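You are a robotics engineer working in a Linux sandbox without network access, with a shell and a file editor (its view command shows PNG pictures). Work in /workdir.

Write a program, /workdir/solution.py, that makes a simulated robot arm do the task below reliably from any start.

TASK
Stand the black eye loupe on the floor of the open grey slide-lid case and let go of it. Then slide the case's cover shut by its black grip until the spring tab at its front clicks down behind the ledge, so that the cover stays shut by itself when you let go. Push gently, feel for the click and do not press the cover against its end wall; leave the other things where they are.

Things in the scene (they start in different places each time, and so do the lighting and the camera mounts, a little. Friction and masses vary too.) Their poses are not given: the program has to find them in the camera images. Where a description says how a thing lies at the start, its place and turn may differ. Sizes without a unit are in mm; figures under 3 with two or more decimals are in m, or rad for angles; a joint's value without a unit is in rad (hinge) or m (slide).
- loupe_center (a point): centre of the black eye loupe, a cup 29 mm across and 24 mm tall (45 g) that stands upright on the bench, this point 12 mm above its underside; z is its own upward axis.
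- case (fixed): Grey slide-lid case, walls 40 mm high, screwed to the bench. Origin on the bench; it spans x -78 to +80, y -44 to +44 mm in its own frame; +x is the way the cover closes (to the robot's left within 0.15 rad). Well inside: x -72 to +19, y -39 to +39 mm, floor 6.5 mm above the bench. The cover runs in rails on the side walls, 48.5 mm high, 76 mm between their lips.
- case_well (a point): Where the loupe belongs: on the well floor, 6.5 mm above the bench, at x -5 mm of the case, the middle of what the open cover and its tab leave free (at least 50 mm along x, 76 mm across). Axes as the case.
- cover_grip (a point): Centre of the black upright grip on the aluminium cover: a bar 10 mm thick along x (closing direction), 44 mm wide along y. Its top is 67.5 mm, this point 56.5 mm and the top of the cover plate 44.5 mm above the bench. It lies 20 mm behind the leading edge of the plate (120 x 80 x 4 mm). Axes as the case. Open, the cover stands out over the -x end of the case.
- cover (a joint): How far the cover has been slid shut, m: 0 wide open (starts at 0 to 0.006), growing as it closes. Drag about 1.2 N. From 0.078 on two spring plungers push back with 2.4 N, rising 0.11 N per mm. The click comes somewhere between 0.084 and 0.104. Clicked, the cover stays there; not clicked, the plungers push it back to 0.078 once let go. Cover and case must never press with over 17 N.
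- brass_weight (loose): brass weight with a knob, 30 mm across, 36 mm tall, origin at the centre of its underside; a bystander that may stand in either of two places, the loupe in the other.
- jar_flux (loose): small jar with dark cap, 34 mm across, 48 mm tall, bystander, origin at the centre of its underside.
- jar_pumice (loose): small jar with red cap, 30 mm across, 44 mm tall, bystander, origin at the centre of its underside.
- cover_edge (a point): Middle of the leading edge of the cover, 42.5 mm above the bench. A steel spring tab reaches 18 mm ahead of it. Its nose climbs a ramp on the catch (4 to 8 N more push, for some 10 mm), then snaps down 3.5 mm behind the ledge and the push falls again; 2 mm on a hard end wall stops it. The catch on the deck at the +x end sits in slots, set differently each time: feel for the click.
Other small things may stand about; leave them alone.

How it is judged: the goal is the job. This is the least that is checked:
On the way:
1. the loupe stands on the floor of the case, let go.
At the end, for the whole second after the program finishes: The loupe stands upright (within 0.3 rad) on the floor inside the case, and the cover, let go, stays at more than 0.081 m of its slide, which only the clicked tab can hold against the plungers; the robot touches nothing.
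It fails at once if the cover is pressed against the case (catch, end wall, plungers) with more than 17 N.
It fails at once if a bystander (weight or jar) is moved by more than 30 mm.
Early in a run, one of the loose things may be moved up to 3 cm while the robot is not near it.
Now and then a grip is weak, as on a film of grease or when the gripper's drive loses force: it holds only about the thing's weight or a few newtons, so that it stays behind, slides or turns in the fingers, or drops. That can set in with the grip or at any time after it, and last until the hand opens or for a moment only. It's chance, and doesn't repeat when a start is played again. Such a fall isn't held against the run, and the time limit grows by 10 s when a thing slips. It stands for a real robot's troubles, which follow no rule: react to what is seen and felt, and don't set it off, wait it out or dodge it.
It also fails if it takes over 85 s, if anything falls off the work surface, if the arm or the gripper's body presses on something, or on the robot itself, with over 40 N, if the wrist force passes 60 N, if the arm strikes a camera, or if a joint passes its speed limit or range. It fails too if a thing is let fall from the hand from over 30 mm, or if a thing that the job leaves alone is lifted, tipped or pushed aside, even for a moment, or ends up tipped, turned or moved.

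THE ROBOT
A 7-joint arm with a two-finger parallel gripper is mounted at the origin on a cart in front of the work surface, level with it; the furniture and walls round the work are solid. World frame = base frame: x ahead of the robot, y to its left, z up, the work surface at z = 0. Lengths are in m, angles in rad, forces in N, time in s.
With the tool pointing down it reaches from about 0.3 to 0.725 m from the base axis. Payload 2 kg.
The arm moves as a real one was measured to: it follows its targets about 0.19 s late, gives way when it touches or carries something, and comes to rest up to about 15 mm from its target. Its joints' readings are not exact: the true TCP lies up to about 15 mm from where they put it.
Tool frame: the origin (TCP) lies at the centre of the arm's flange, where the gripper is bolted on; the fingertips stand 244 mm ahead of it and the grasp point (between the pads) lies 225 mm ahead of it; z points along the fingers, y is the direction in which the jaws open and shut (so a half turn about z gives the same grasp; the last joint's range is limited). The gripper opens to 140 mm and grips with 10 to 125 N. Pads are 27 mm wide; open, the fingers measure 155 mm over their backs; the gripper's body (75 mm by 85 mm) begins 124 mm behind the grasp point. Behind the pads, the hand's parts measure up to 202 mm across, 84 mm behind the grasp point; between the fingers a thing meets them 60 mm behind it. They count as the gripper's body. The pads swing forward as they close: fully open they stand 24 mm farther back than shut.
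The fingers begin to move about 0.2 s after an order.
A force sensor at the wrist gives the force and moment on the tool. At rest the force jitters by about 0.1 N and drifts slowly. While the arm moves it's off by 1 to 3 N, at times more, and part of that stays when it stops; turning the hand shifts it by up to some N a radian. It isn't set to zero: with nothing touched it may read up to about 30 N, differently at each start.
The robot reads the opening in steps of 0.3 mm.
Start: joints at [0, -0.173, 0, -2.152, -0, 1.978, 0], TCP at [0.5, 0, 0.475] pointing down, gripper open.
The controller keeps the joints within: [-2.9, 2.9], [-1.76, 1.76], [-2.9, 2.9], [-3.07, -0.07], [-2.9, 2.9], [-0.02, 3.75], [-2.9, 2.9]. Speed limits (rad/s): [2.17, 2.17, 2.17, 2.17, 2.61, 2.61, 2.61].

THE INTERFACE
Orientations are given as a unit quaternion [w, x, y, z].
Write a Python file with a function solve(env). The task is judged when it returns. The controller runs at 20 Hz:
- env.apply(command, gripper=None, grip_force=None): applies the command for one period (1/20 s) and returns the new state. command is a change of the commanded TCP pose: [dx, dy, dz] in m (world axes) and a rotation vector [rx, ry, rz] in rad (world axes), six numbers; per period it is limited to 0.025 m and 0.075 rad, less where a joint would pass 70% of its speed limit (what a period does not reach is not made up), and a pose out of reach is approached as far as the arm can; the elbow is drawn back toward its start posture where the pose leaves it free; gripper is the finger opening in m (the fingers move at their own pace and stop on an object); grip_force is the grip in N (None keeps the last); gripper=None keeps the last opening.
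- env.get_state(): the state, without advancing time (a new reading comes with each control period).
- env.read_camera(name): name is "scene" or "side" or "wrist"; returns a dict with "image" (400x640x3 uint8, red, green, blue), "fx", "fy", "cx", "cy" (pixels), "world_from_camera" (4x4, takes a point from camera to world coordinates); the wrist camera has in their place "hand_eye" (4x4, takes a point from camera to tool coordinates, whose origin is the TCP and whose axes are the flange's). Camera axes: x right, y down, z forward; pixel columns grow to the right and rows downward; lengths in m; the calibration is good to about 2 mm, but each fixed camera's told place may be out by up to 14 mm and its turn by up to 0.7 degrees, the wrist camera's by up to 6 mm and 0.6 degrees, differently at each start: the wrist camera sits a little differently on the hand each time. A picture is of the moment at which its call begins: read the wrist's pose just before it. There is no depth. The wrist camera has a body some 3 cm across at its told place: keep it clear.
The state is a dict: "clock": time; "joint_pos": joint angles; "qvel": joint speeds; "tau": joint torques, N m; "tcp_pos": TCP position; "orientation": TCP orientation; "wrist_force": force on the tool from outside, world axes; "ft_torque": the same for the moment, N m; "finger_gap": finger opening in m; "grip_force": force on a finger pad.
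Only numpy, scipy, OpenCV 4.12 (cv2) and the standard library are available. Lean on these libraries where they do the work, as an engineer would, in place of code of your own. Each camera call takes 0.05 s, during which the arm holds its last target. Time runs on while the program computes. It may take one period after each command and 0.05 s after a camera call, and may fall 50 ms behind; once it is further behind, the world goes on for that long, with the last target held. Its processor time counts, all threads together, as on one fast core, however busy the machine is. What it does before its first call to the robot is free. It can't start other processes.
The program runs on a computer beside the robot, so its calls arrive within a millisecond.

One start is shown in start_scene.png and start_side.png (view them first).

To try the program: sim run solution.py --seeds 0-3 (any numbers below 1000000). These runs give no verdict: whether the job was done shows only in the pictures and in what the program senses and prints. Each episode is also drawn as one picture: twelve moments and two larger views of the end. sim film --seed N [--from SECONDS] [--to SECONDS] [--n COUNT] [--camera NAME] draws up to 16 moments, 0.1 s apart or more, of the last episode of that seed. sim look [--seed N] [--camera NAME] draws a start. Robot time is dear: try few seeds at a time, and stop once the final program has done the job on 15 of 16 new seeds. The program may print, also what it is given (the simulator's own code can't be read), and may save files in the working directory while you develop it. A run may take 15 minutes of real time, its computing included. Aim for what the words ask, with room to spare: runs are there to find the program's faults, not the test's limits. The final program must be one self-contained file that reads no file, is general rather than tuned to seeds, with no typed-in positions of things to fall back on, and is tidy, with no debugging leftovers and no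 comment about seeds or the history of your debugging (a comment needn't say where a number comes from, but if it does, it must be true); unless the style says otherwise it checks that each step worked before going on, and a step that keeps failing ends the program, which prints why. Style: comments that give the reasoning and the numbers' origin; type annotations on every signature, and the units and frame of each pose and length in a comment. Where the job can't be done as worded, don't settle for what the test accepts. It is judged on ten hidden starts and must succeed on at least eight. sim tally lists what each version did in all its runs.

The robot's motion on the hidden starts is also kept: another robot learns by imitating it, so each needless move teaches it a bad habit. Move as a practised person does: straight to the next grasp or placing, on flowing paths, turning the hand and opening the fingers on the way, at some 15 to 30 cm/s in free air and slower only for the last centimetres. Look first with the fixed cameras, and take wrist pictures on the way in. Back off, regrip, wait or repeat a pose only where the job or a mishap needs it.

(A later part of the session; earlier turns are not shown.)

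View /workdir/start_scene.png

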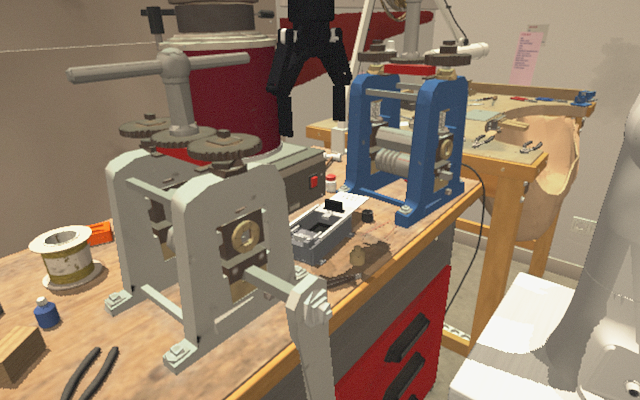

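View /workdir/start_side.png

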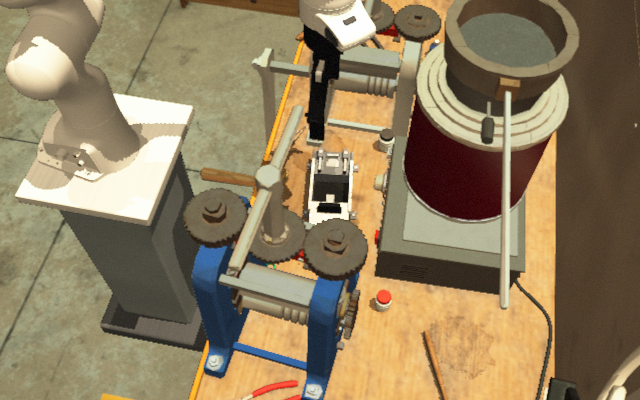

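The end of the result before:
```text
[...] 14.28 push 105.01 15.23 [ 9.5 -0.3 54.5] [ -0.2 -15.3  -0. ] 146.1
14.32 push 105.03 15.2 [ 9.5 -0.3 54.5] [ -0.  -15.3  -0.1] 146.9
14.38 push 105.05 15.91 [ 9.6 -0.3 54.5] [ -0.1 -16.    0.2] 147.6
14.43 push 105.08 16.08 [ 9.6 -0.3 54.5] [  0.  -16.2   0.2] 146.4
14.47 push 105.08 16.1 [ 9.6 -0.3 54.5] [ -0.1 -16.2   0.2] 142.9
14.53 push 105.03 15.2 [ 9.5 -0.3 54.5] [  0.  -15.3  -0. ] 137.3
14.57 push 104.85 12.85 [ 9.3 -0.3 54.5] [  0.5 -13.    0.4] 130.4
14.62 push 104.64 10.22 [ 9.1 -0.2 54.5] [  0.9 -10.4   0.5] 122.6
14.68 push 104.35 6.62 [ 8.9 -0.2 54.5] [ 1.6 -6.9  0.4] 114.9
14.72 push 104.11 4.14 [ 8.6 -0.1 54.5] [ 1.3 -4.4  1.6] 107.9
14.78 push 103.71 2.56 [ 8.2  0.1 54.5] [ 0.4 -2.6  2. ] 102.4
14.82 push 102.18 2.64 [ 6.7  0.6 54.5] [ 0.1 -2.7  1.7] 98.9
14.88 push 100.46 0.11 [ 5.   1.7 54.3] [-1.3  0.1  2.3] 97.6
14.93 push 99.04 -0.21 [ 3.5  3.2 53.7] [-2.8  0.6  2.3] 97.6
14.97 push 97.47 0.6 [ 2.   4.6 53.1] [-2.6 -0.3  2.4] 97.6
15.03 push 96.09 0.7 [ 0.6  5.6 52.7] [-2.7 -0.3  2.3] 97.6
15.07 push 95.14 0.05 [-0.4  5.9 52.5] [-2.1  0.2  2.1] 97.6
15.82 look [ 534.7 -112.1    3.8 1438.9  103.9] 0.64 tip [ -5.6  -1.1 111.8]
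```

View /workdir/pics/film_10_2.png

```bash
cd /workdir; cat > show.py <<'E'
import pickle,sys,cv2,numpy as np
log,pics,L=pickle.load(open(f'data/run_{sys.argv[1]}.pkl','rb'))
sel=[int(a) for a in sys.argv[2:]] or range(len(pics))
ims=[]
for k in sel:
    n,st,p=pics[k];im=p['image'][:,:,::-1].copy();cv2.putText(im,f"{k} {st['clock']:.2f}",(5,20),0,.7,(0,255,0),2);ims.append(im if len(sel)<=9 else im[:320,80:560])
c=3 if len(sel)<=9 else 4
while len(ims)%c: ims.append(0*ims[0])
cv2.imwrite('a.png',np.vstack([np.hstack(ims[i:i+c]) for i in range(0,len(ims),c)]))
E
cat > trk.py <<'E'
import pickle,sys,numpy as np
from scipy.spatial.transform import Rotation as R
np.set_printoptions(precision=1,suppress=True,linewidth=200)
log,pics,L=pickle.load(open(f'data/run_{sys.argv[1]}.pkl','rb'))
p=pics[0][1]['tcp_pos'].copy();r=R.from_quat(np.roll(pics[0][1]['orientation'],-1));f0=pics[0][1]['wrist_force']
for st,c,g in log:
    p+=c[:3];r=R.from_rotvec(c[3:])*r;m=R.from_quat(np.roll(st['orientation'],-1))
    if float(sys.argv[2])<=st['clock']<=float(sys.argv[3]): print(f"{st['clock']:.2f}",(p+r.apply([0,0,.244]))*1e3,(st['tcp_pos']+m.apply([0,0,.244]))*1e3,np.degrees((m*R.from_euler('x',np.pi)).as_euler('zxy')),st['wrist_force']-f0,round(st['finger_gap']*1e3,1),round(st['grip_force'],1))
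E
python3 show.py b33deb68; python3 trk.py b33deb68 0 9
```

View /workdir/a.png

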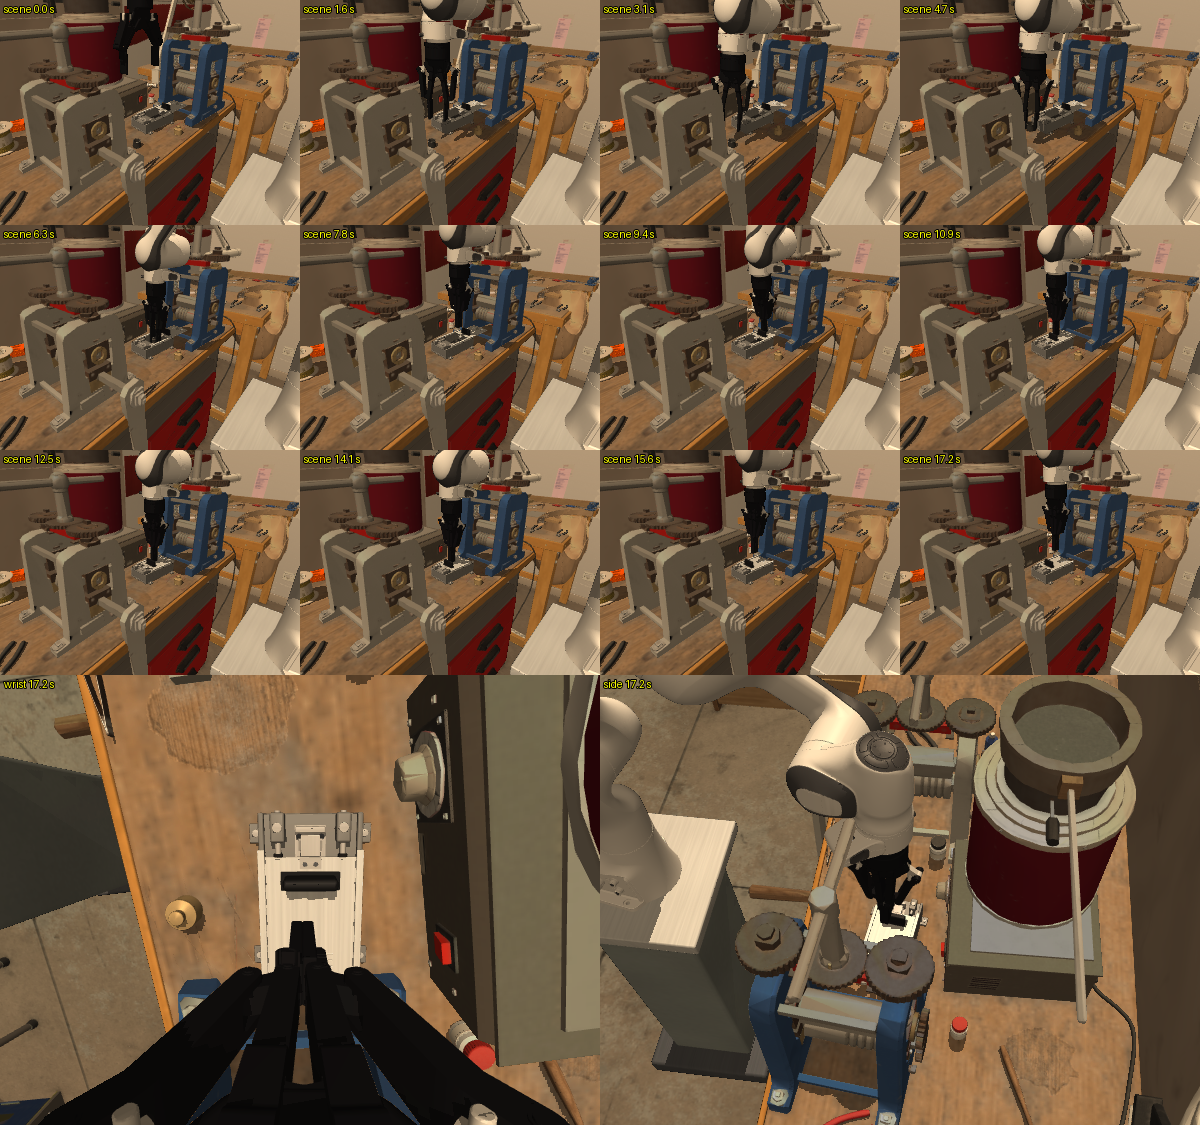

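```text
0.17 [500.5   0.1 231.3] [500.5   0.  231.6] [-0.   0.  -0.1] [-0.  -0.2  0.1] 140.0 0.0
0.23 [500.3   0.4 230.5] [500.5   0.  231.6] [ 0.   0.  -0.1] [-0.2  0.  -0.1] 140.0 0.0
0.28 [500.1   0.8 229.1] [500.5  -0.  231.6] [-0.  -0.  -0.1] [-0.2  0.   0.1] 140.0 0.0
0.33 [499.8   1.4 227.1] [500.5  -0.  231.6] [-0.   0.  -0.1] [0.  0.1 0.1] 140.0 0.0
0.42 [498.9   3.5 220.8] [500.4  -0.  231.3] [-0.7  0.  -0. ] [-0.2 -0.3 -0.5] 117.6 0.0
0.47 [498.2   5.  216.3] [500.3  -0.  230.8] [-1.2 -0.   0. ] [0.7 0.6 0.1] 105.2 0.0
0.53 [497.4   6.8 211. ] [499.6   0.1 229.6] [-2.4 -0.   0.2] [ 0.1 -0.9  0.5] 92.6 0.0
0.57 [496.8   8.9 205.1] [498.8   0.6 227.3] [-4.1 -0.   0.3] [0.3 0.2 1.2] 80.3 0.0
0.62 [496.3  11.1 199. ] [498.3   1.6 223.8] [-5.9 -0.   0.3] [-0.2  0.3  1.2] 67.6 0.0
0.72 [494.4  14.9 187.5] [497.5   4.9 214. ] [-10.3  -0.1   0.4] [-0.1 -1.   0.6] 45.8 0.0
0.78 [493.3  16.9 181.3] [496.6   6.9 208.5] [-12.1  -0.1   0.5] [-0.2 -1.2  0.9] 44.9 0.0
0.82 [492.4  19.  174.8] [496.2   9.  202.7] [-14.5  -0.2   0.5] [ 0.8 -0.4  1.8] 44.9 0.0
0.88 [491.1  21.1 168.1] [495.7  11.1 196.3] [-17.5  -0.2   0.5] [ 2.1 -1.   1. ] 44.9 0.0
0.93 [489.8  23.1 161.5] [494.9  13.5 189.5] [-20.9  -0.3   0.5] [-0.1 -0.7  1.1] 44.9 0.0
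1.02 [487.6  27.1 148.8] [492.6  18.1 175.5] [-28.3  -0.3   0.5] [ 0.4 -0.5  0.6] 44.9 0.0
1.07 [486.6  29.2 142.2] [490.9  20.1 169.2] [-31.2  -0.4   0.6] [-0.7 -1.2  0.4] 44.9 0.0
1.12 [485.8  31.4 135.2] [490.   21.9 163.1] [-34.2  -0.4   0.6] [ 0.  -0.5  0.9] 44.9 0.0
1.18 [484.7  33.9 127.9] [489.2  23.9 156.6] [-37.6  -0.3   0.6] [-1.5 -1.  -0. ] 44.9 0.0
1.23 [483.6  36.3 120.9] [488.1  25.9 149.8] [-41.4  -0.1   0.5] [-1.5 -1.9  0.6] 44.9 0.0
1.32 [481.6  41.  108. ] [485.7  29.9 135.7] [-49.1   0.4   0.5] [-0.9 -1.8 -1.7] 44.9 0.0
1.38 [480.8  43.4 101.9] [484.   31.4 129.2] [-52.    0.5   0.6] [-0.7 -2.  -1.6] 44.9 0.0
1.43 [480.4  46.1  95.9] [483.2  33.5 122.9] [-55.2   0.8   0.6] [-0.1 -2.2 -1.8] 44.9 0.0
1.48 [479.5  48.5  90.1] [482.3  35.8 116.3] [-58.7   1.1   0.5] [ 0.3 -0.6 -2.2] 44.9 0.0
1.52 [478.7  50.6  85. ] [481.3  38.4 109.7] [-62.4   1.4   0.5] [ 0.5 -0.3 -2.3] 44.9 0.0
1.62 [477.5  53.8  76.7] [479.1  43.4  96.9] [-70.2   2.    0.6] [-0.2 -0.9 -2. ] 44.9 0.0
1.68 [477.2  55.3  73.5] [477.8  45.2  91.5] [-73.1   2.2   0.7] [-0.7 -0.3 -0.9] 44.9 0.0
1.73 [477.4  57.   70.5] [477.1  47.1  86.7] [-76.3   2.5   0.7] [-0.5 -1.5 -1.5] 44.9 0.0
1.77 [477.4  58.4  67.9] [476.5  49.   82.2] [-79.8   2.8   0.7] [-0.9 -0.9 -0.7] 44.9 0.0
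1.82 [477.5  59.7  66. ] [475.9  50.7  78.2] [-83.2   3.1   0.7] [ 0.1 -0.2 -1.7] 44.9 0.0
1.93 [478.3  62.   63.5] [475.1  53.2  71.6] [-87.8   3.7   0.8] [-2.4 -0.7 -0.1] 44.9 0.0
1.98 [479.1  63.   63.3] [474.9  54.2  69.3] [-89.1   3.9   0.9] [-1.9  0.1 -1.3] 44.9 0.0
2.02 [480.2  63.9  63.5] [474.9  55.5  67.5] [-89.6   4.2   0.9] [-1.3  0.  -0.6] 44.9 0.0
2.08 [481.3  64.6  64. ] [475.2  56.5  66.2] [-89.8   4.5   0.9] [-0.7 -0.7 -1. ] 44.9 0.0
2.12 [482.5  65.3  64.4] [475.4  57.3  65.3] [-89.5   4.6   0.9] [-1.3 -0.4 -0.5] 44.9 0.0
2.23 [485.1  66.9  65.4] [475.7  58.5  64.4] [-87.2   4.9   0.9] [-1.2  0.1 -0.5] 44.9 0.0
2.27 [486.8  67.7  66.1] [475.8  59.   64.4] [-86.    5.    0.9] [-0.8 -0.7 -0.1] 44.9 0.0
2.33 [488.7  68.7  66.7] [476.2  59.3  64.7] [-84.1   5.1   0.8] [-1.2 -0.4 -0.5] 44.9 0.0
2.38 [490.4  69.9  67.1] [477.3  59.8  65.4] [-81.8   5.1   0.7] [-1.9 -0.6 -0.4] 44.9 0.0
2.42 [491.8  70.9  67.3] [478.9  60.5  66.2] [-79.3   5.2   0.6] [-1.6  0.4  0.4] 44.9 0.0
2.48 [492.7  71.9  67.2] [480.9  61.3  67.2] [-76.9   5.2   0.5] [-1.7 -1.2 -0.5] 44.9 0.0
2.58 [493.1  73.2  66.3] [484.8  63.6  68.6] [-72.4   5.2   0.2] [-0.7 -0.2  1.3] 44.9 0.0
2.62 [493.1  73.6  66. ] [486.3  64.8  68.9] [-70.6   5.3   0.2] [-0.6 -1.2  0.4] 44.9 0.0
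2.67 [493.1  73.8  65.8] [487.3  65.9  68.8] [-68.5   5.3   0.1] [-1.5 -0.2 -0.4] 44.9 0.0
2.73 [493.2  74.   65.8] [487.8  66.8  68.5] [-66.3   5.3   0.2] [ 0.4  0.3 -0.6] 44.9 0.0
2.77 [493.4  74.   65.9] [488.   67.5  67.9] [-64.4   5.3   0.2] [-0.4  0.7 -1. ] 44.9 0.0
2.83 [493.7  74.   66.3] [488.   68.   67.4] [-62.8   5.4   0.3] [-1.8 -0.7 -1. ] 44.9 0.0
2.92 [494.2  74.   67. ] [488.1  68.4  66.7] [-60.3   5.5   0.4] [-0.9  0.1 -0.7] 44.9 0.0
2.98 [494.4  74.   66.7] [488.2  68.6  66.6] [-59.6   5.5   0.4] [-0.5 -0.9 -0.3] 44.9 0.0
3.02 [494.3  73.9  64.9] [488.6  68.6  66.7] [-59.    5.5   0.4] [-0.4 -1.  -0.5] 44.9 0.0
3.08 [494.1  73.9  61.8] [488.9  68.7  66.9] [-58.6   5.5   0.3] [-0.6 -0.9 -0.1] 44.9 0.0
3.12 [493.8  73.8  57.6] [489.1  68.8  66.8] [-58.4   5.5   0.3] [-0.4 -0.9  0.1] 44.9 0.0
3.17 [493.6  73.7  51.9] [488.8  68.9  66.4] [-58.2   5.5   0.4] [-0.5 -1.   0.4] 44.9 0.0
3.23 [493.6  73.5  45. ] [488.7  69.1  65.3] [-58.1   5.6   0.4] [-0.6 -1.4  0.5] 44.9 0.0
3.27 [493.6  73.3  37. ] [489.2  69.4  63.3] [-58.    5.6   0.4] [-0.7 -0.8  0.1] 44.9 0.0
3.33 [493.1  73.   28.7] [490.2  69.6  60.2] [-57.9   5.7   0.3] [-0.1 -1.3  1.2] 44.9 0.0
3.38 [492.3  72.7  20.8] [491.3  69.9  55.6] [-57.9   5.7   0.2] [-0.8 -0.9  2.1] 44.9 0.0
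3.42 [491.4  72.3  13.9] [492.   70.   49.6] [-57.9   5.8   0.2] [-0.7 -0.8  1.1] 44.9 0.0
3.48 [490.5  72.    8.5] [492.2  70.   42.3] [-57.9   5.8   0.1] [-1.3 -0.5  0.4] 44.9 0.0
3.52 [489.8  71.7   4.9] [491.7  69.9  34.1] [-57.8   5.8   0.2] [ 0.4 -0.3  0.8] 44.9 0.0
3.58 [489.5  71.5   3.2] [490.7  69.7  25.8] [-57.8   5.9   0.3] [ 0.4 -0.1  0.3] 44.9 0.0
3.62 [489.7  71.4   3.6] [489.3  69.4  18.1] [-57.8   5.9   0.4] [-1.  -2.1 -1. ] 44.9 0.0
3.67 [490.2  71.4   5.3] [488.   69.   11.6] [-57.8   5.9   0.6] [-1.4 -2.2 -0.6] 44.9 0.0
3.73 [491.   71.4   7.6] [486.9  68.7   6.8] [-57.8   5.9   0.8] [-1.5 -1.3 -0.9] 44.9 0.0
3.77 [491.7  71.5  10. ] [486.1  68.4   3.8] [-57.8   5.9   1. ] [-1.3  0.1 -0.9] 44.9 0.0
3.83 [492.5  71.7  12.2] [485.6  68.1   2.7] [-57.8   5.8   1.1] [-1.2 -0.4 -0.8] 44.9 0.1
3.88 [493.1  71.8  13.6] [486.   67.9   3. ] [-57.8   5.8   1. ] [-1.2 -0.3  0.3] 44.9 0.0
3.92 [493.3  71.9  14.4] [487.3  68.    3.9] [-57.8   5.8   0.9] [-0.7 -0.1  0.4] 35.1 0.0
3.98 [492.8  72.   14.8] [489.   68.1   5.2] [-57.8   5.9   0.7] [-0.7 -0.1 -0.6] 25.6 30.8
4.03 [491.9  71.9  15.9] [490.6  68.3   6.4] [-57.8   5.9   0.5] [-0.  -0.9 -1.1] 25.6 30.3
4.08 [490.7  71.8  18.5] [491.9  68.5   7.4] [-57.8   5.9   0.4] [ 0.7 -1.  -0.8] 25.6 30.3
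4.12 [489.6  71.7  22.5] [492.6  68.6   8.2] [-57.8   5.9   0.3] [-0.6 -1.  -0.3] 25.6 30.3
4.17 [488.6  71.5  27.7] [493.2  68.7   9.2] [-57.7   5.9   0.2] [-1.6 -0.6 -0.6] 25.6 30.3
4.22 [487.6  71.4  34.3] [494.1  68.8  10.6] [-57.7   5.9   0. ] [-0.7 -0.3 -1. ] 25.6 30.3
4.28 [486.3  71.3  42.3] [494.9  68.8  12.7] [-57.7   5.9  -0.1] [ 0.2 -0.4 -0.9] 25.6 30.3
4.33 [484.9  71.2  51. ] [495.   68.8  15.7] [-57.7   5.9  -0.2] [ 0.6 -0.8 -1.8] 25.6 30.3
4.38 [484.   71.1  59.8] [494.4  68.8  19.9] [-57.7   5.9  -0.1] [-1.3 -0.7 -1.6] 25.6 30.3
4.47 [484.   71.   74.5] [492.4  68.9  32.5] [-57.6   6.    0. ] [-1.8  0.5 -0.1] 25.6 30.3
4.53 [484.2  69.9  80.3] [492.   68.9  40. ] [-57.5   6.1  -0.1] [-2.1 -0.4  0.1] 25.6 30.3
4.58 [484.6  66.8  84.5] [491.3  69.1  48. ] [-57.5   6.2  -0.1] [-0.5  0.3 -0.9] 25.6 30.3
4.62 [485.7  61.6  86.9] [490.8  69.2  56.5] [-57.4   6.3  -0.1] [-1.  -1.5  0.2] 25.6 30.3
4.67 [487.2  54.7  87.2] [490.9  69.   64.8] [-57.6   6.3  -0.2] [-0.6 -0.2  1.1] 25.6 30.3
4.72 [489.   45.3  86. ] [491.3  67.8  72.3] [-58.1   6.3  -0.4] [ 0.2 -0.2  1. ] 25.6 30.3
4.78 [491.3  33.7  83.9] [492.1  64.7  78.2] [-58.8   5.9  -0.6] [0.8 0.  0.1] 25.6 30.3
4.83 [494.   20.5  81.4] [493.1  59.7  82. ] [-59.9   5.2  -0.8] [-0.3  1.4  0.4] 25.6 30.3
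4.88 [497.2   6.3  78.8] [494.3  52.7  83.8] [-61.3   4.3  -1. ] [ 0.2 -0.2  1.2] 25.6 30.3
4.92 [500.8  -8.4  77. ] [495.2  43.8  83.9] [-63.1   3.3  -1.1] [-1.8 -0.1 -0.7] 25.6 30.3
4.97 [505.1 -23.5  76.1] [495.6  33.8  83. ] [-65.1   2.3  -1. ] [-2.   0.4 -2.4] 25.6 30.3
5.03 [510.2 -38.9  75.6] [496.2  22.7  81.7] [-67.4   1.7  -0.9] [-1.8  0.9 -1.9] 25.6 30.3
5.08 [515.6 -54.1  75.4] [497.5  10.1  80.3] [-69.9   1.4  -0.8] [-0.8  1.1 -2.6] 25.6 30.3
5.12 [520.7 -68.5  75.2] [500.   -4.3  79.2] [-72.6   1.1  -0.8] [-1.3 -1.4 -1.9] 25.6 30.3
5.17 [525.  -81.7  75.1] [503.7 -20.   78.4] [-75.4   1.   -0.9] [-1.6 -1.1 -2.4] 25.6 30.3
5.22 [528.5 -93.3  75. ] [508.4 -36.5  78. ] [-78.3   0.9  -1. ] [-0.4 -0.4 -2.3] 25.6 30.3
5.28 [ 531.2 -103.4   74.7] [513.6 -53.1  77.8] [-81.1   0.8  -1.2] [ 0.4 -0.5 -0. ] 25.6 30.3
5.33 [ 533.2 -111.7   74.3] [518.5 -69.1  77.6] [-83.8   0.6  -1.3] [ 0.5 -0.7 -1.6] 25.6 30.3
5.38 [ 534.6 -117.9   74. ] [522.7 -83.8  77.2] [-86.3   0.5  -1.4] [-1.4 -0.3 -1.7] 25.6 30.3
5.47 [ 535.9 -124.2   74.2] [ 529.  -107.3   75.9] [-90.6   0.2  -1.4] [-0.5 -3.2 -0.9] 25.6 30.3
5.53 [ 536.  -124.6   74.3] [ 531.1 -115.2   75. ] [-92.1   0.1  -1.3] [-2.8 -1.9 -0.5] 25.6 30.3
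5.58 [ 535.9 -123.8   74.8] [ 532.8 -120.6   74.1] [-93.6   0.1  -1.2] [-1.8 -0.5 -0.1] 25.6 30.3
5.62 [ 535.6 -123.1   74.6] [ 534.1 -124.    73.3] [-94.7   0.   -1.1] [-1.  -1.6 -0.3] 25.6 30.3
5.67 [ 535.2 -122.5   73.3] [ 535.2 -125.5   72.7] [-95.5  -0.   -1.1] [-0.5 -1.8 -0.9] 25.6 30.3
5.72 [ 534.6 -121.9   70.8] [ 535.9 -125.7   72.3] [-96.  -0.  -1.] [-0.3 -1.1 -0.1] 25.6 30.3
5.78 [ 533.9 -121.2   67.2] [ 536.3 -125.3   71.9] [-96.3  -0.   -1. ] [-0.6 -1.2  0.2] 25.6 30.3
5.83 [ 533.3 -120.7   62.2] [ 536.2 -124.6   71.3] [-96.5   0.   -0.9] [-0.9 -0.7  0. ] 25.6 30.3
5.88 [ 532.9 -120.6   55.9] [ 535.9 -123.8   70.4] [-96.6   0.   -0.9] [-0.6 -1.4  0.4] 25.6 30.3
5.92 [ 532.7 -120.6   48.5] [ 535.4 -122.8   68.9] [-96.7   0.1  -0.7] [-1.6 -1.2  0.7] 25.6 30.3
5.97 [ 532.7 -120.8   40.5] [ 534.3 -121.9   66.4] [-96.8   0.1  -0.4] [-1.3  0.2  0.1] 25.6 30.3
6.03 [ 533.1 -121.1   32.8] [ 532.8 -121.1   62.7] [-96.8   0.2  -0.1] [-1.2  0.2  1. ] 25.6 30.3
6.08 [ 534.  -121.4   25.9] [ 531.7 -120.6   57.8] [-96.8   0.2   0.1] [-2.3 -0.2  1.5] 25.6 30.3
6.12 [ 534.8 -121.7   20.4] [ 531.2 -120.5   51.7] [-96.7   0.1   0.3] [-1.  -0.4  0.6] 25.6 30.3
6.17 [ 535.4 -121.8   16.5] [ 531.  -120.7   44.6] [-96.7   0.1   0.3] [-0.9  0.4  0.2] 25.6 30.3
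6.22 [ 535.9 -121.7   14.5] [ 530.8 -120.9   37.2] [-96.7   0.    0.4] [-1.3 -0.4 -0.7] 25.6 30.3
6.28 [ 536.4 -121.6   14.2] [ 530.7 -121.2   30. ] [-96.7  -0.    0.6] [-1.1 -2.4 -1.4] 25.6 30.3
6.33 [ 536.9 -121.3   15.4] [ 530.5 -121.5   23.5] [-96.7  -0.1   0.7] [-0.8 -0.1 -1.6] 25.6 30.3
6.38 [ 537.5 -121.1   15.6] [ 530.1 -121.6   18.2] [-96.7  -0.1   0.8] [-1.1  0.3 -2.1] 25.6 30.3
6.42 [ 538.2 -121.    14.3] [ 529.5 -121.5   14.5] [-96.7  -0.1   1. ] [-0.9 -0.7 -2. ] 25.6 30.3
6.47 [ 539.1 -120.9   13.1] [ 529.2 -121.3   12.5] [-96.7  -0.1   1.1] [-2.7 -1.6  6. ] 25.6 30.9
6.53 [ 539.9 -120.9   13.1] [ 529.7 -121.5   12.6] [-96.7  -0.1   1. ] [-1.8 -1.1 -0.1] 25.6 30.3
6.58 [ 540.2 -120.7   13.1] [ 530.4 -121.5   13. ] [-96.7  -0.1   0.9] [-1.  -0.9 -1.2] 25.6 30.3
6.62 [ 540.3 -120.6   13.1] [ 531.1 -121.2   13.4] [-96.7  -0.    0.9] [-1.5 -1.  -0.6] 25.6 30.3
6.67 [ 540.4 -120.6   13.1] [ 531.8 -120.9   13.8] [-96.7  -0.    0.8] [-1.3 -0.5 -1. ] 25.6 30.3
6.72 [ 540.3 -120.8   13.1] [ 532.4 -120.4   14.1] [-96.7  -0.    0.8] [-0.8  0.1 -0.4] 35.4 0.0
6.78 [ 540.1 -121.1   13.1] [ 533.  -120.1   14.4] [-96.7  -0.    0.7] [-0.7 -0.  -0.3] 44.6 0.0
6.83 [ 539.9 -121.4   16.7] [ 533.4 -119.9   14.6] [-96.7   0.    0.7] [-0.5 -0.4  0.3] 44.9 0.0
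6.88 [ 539.7 -121.6   20.1] [ 533.7 -119.8   14.8] [-96.7   0.    0.6] [-0.8 -0.5  0.4] 44.9 0.0
6.92 [ 539.6 -121.8   25.2] [ 534.2 -119.9   15.1] [-96.7   0.    0.6] [-0.8 -0.2  0.4] 44.9 0.0
6.97 [ 539.2 -121.9   31.8] [ 535.  -120.3   15.6] [-96.7   0.    0.5] [-1.6 -0.7 -0.4] 44.9 0.0
7.03 [ 538.6 -121.7   40.1] [ 536.4 -120.9   16.7] [-96.8  -0.    0.4] [-3.   0.6 -0.3] 44.9 0.6
7.08 [ 537.5 -121.4   50.1] [ 537.8 -121.4   18.2] [-96.8  -0.    0.2] [-1.3 -0.3 -1.3] 44.9 0.1
7.12 [ 536.1 -121.    61. ] [ 539.7 -122.    21.2] [-96.8  -0.1  -0.1] [ 0.1 -0.4 -0.9] 44.9 0.0
7.17 [ 534.3 -120.6   71.6] [ 540.  -122.1   25.7] [-96.9  -0.   -0. ] [-0.7 -0.3 -1.7] 44.9 0.0
7.22 [ 533.2 -120.4   81.3] [ 540.1 -121.9   32.1] [-96.9   0.1   0. ] [-1.3 -0.4 -1.6] 44.9 0.1
7.28 [ 532.3 -120.3   89.2] [ 540.2 -121.5   40.5] [-96.9   0.2   0. ] [-0.9 -2.3  0.5] 44.9 0.1
7.33 [ 531.3 -120.4   94.6] [ 540.4 -121.    50.5] [-96.9   0.3  -0. ] [-2.5 -0.4 -1. ] 44.9 0.0
7.42 [ 530.2 -121.    96.5] [ 540.9 -119.9   72.1] [-97.    0.4  -0.3] [-1.5 -2.5  0.4] 44.9 0.0
7.47 [ 529.  -122.6   95. ] [ 541.  -119.6   81.5] [-97.    0.4  -0.6] [-0.4 -1.4  1.9] 44.9 0.0
7.53 [ 527.5 -126.6   92.8] [ 540.8 -119.5   88.8] [-97.    0.5  -0.8] [-0.2  0.1  2.4] 44.9 0.0
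7.58 [ 525.9 -132.8   90. ] [ 540.6 -119.8   93.8] [-97.1   0.5  -1. ] [-0.5 -0.2  2.4] 44.9 0.0
7.62 [ 523.9 -140.7   86.9] [ 540.5 -121.1   96.4] [-97.1   0.4  -1.2] [-0.5 -0.2  1.9] 44.9 0.0
7.67 [ 521.6 -150.4   84.7] [ 539.1 -124.    96.5] [-97.1   0.2  -1.1] [-0.  -0.5  1.5] 35.1 0.0
7.72 [ 519.6 -161.7   83.8] [ 535.8 -128.4   94.8] [-97.   -0.3  -0.7] [-0.6 -1.  -1.1] 22.8 0.0
7.78 [ 518.6 -173.9   83.7] [ 531.3 -134.5   92.3] [-97.   -1.   -0.3] [-2.   1.3 -1. ] 10.1 0.0
7.83 [ 518.7 -186.2   84.1] [ 527.  -142.5   89.8] [-97.   -2.    0.1] [-2.7 -1.3  0.8] 0.6 0.0
7.88 [ 519.1 -197.4   84.9] [ 523.5 -152.3   87.9] [-97.   -3.1   0.4] [-2.3 -1.1  0.1] 0.0 0.0
7.92 [ 519.5 -206.8   85.7] [ 520.7 -163.9   86.6] [-97.   -4.6   0.5] [-2.5 -1.   0.8] 0.0 0.0
7.97 [ 520.  -213.6   86.3] [ 518.8 -176.2   86.2] [-97.1  -6.3   0.6] [-2.6 -1.2  0.6] 0.0 0.0
8.03 [ 520.5 -217.6   86.6] [ 517.5 -187.9   86.4] [-97.2  -8.    0.7] [-2.  -1.3  0.8] 0.0 0.0
8.07 [ 521.  -218.8   86.6] [ 516.9 -198.    87. ] [-97.2  -9.6   0.7] [-2.4 -0.8  1.8] 0.0 0.0
8.12 [ 521.5 -217.9   86.2] [ 516.7 -205.6   87.6] [-97.3 -10.9   0.8] [-0.7 -0.9  1.8] 0.0 0.0
8.18 [ 521.9 -217.    85.8] [ 516.8 -210.5   87.9] [-97.3 -11.8   0.8] [-1.3 -1.7  0.3] 0.0 0.0
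8.22 [ 522.1 -216.2   84.4] [ 517.1 -213.2   87.9] [-97.3 -12.5   0.8] [-1.4 -0.8  0.2] 0.0 0.0
8.28 [ 522.4 -215.1   81. ] [ 517.3 -214.6   87.8] [-97.4 -12.8   0.8] [-1.6 -0.7  0.1] 0.0 0.0
8.32 [ 522.8 -213.8   76.2] [ 517.6 -215.2   87.4] [-97.4 -13.1   0.8] [-1.2 -0.4  0.1] 0.0 0.0
8.38 [ 523.1 -212.7   70.6] [ 518.1 -215.3   86.7] [-97.4 -13.2   0.7] [-1.5 -0.4  0.3] 0.0 0.0
8.43 [ 523.2 -211.9   64.3] [ 518.9 -215.    85.3] [-97.4 -13.3   0.7] [-0.3 -1.2  1. ] 0.0 0.0
8.47 [ 523.  -211.3   58. ] [ 519.7 -214.4   82.7] [-97.4 -13.4   0.6] [ 0.3 -1.5  1.5] 0.0 0.0
8.53 [ 522.7 -211.    52.7] [ 520.4 -213.5   78.9] [-97.3 -13.5   0.5] [-0.1 -0.9  1. ] 0.0 0.0
8.57 [ 522.4 -210.9   49.7] [ 520.8 -212.6   74. ] [-97.3 -13.5   0.5] [-0.6 -1.1 -0.6] 0.0 0.0
8.62 [ 522.2 -211.    48.5] [ 520.8 -211.7   68.2] [-97.3 -13.5   0.5] [-0.9 -0.6 -0.5] 0.0 0.0
8.68 [ 522.1 -211.2   48.3] [ 520.4 -211.    62.3] [-97.3 -13.5   0.5] [-0.5  0.6  0.1] 0.0 0.0
8.72 [ 522.4 -211.5   49.2] [ 519.7 -210.5   56.8] [-97.3 -13.5   0.7] [ 0.5 -0.7 -2.3] 0.0 0.0
8.78 [ 522.9 -211.3   51.7] [ 519.1 -210.1   52.5] [-97.3 -13.5   0.8] [-1.2 -1.  -1.2] 0.0 0.0
8.82 [ 523.6 -210.4   54.6] [ 518.8 -210.    49.9] [-97.3 -13.5   0.9] [-3.2  0.2 14.1] 0.0 9.3
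8.88 [ 524.2 -208.6   56.8] [ 519.4 -210.2   50.5] [-97.3 -13.5   0.8] [-0.7 -0.7  0.5] 0.0 0.1
8.93 [ 524.4 -206.    57.4] [ 519.9 -210.3   51. ] [-97.3 -13.5   0.8] [-1.  -0.3  0. ] 0.0 0.0
8.97 [ 524.8 -202.4   58. ] [ 520.5 -210.3   51.4] [-97.3 -13.5   0.7] [-0.8 -0.7  0.1] 0.0 0.0
```

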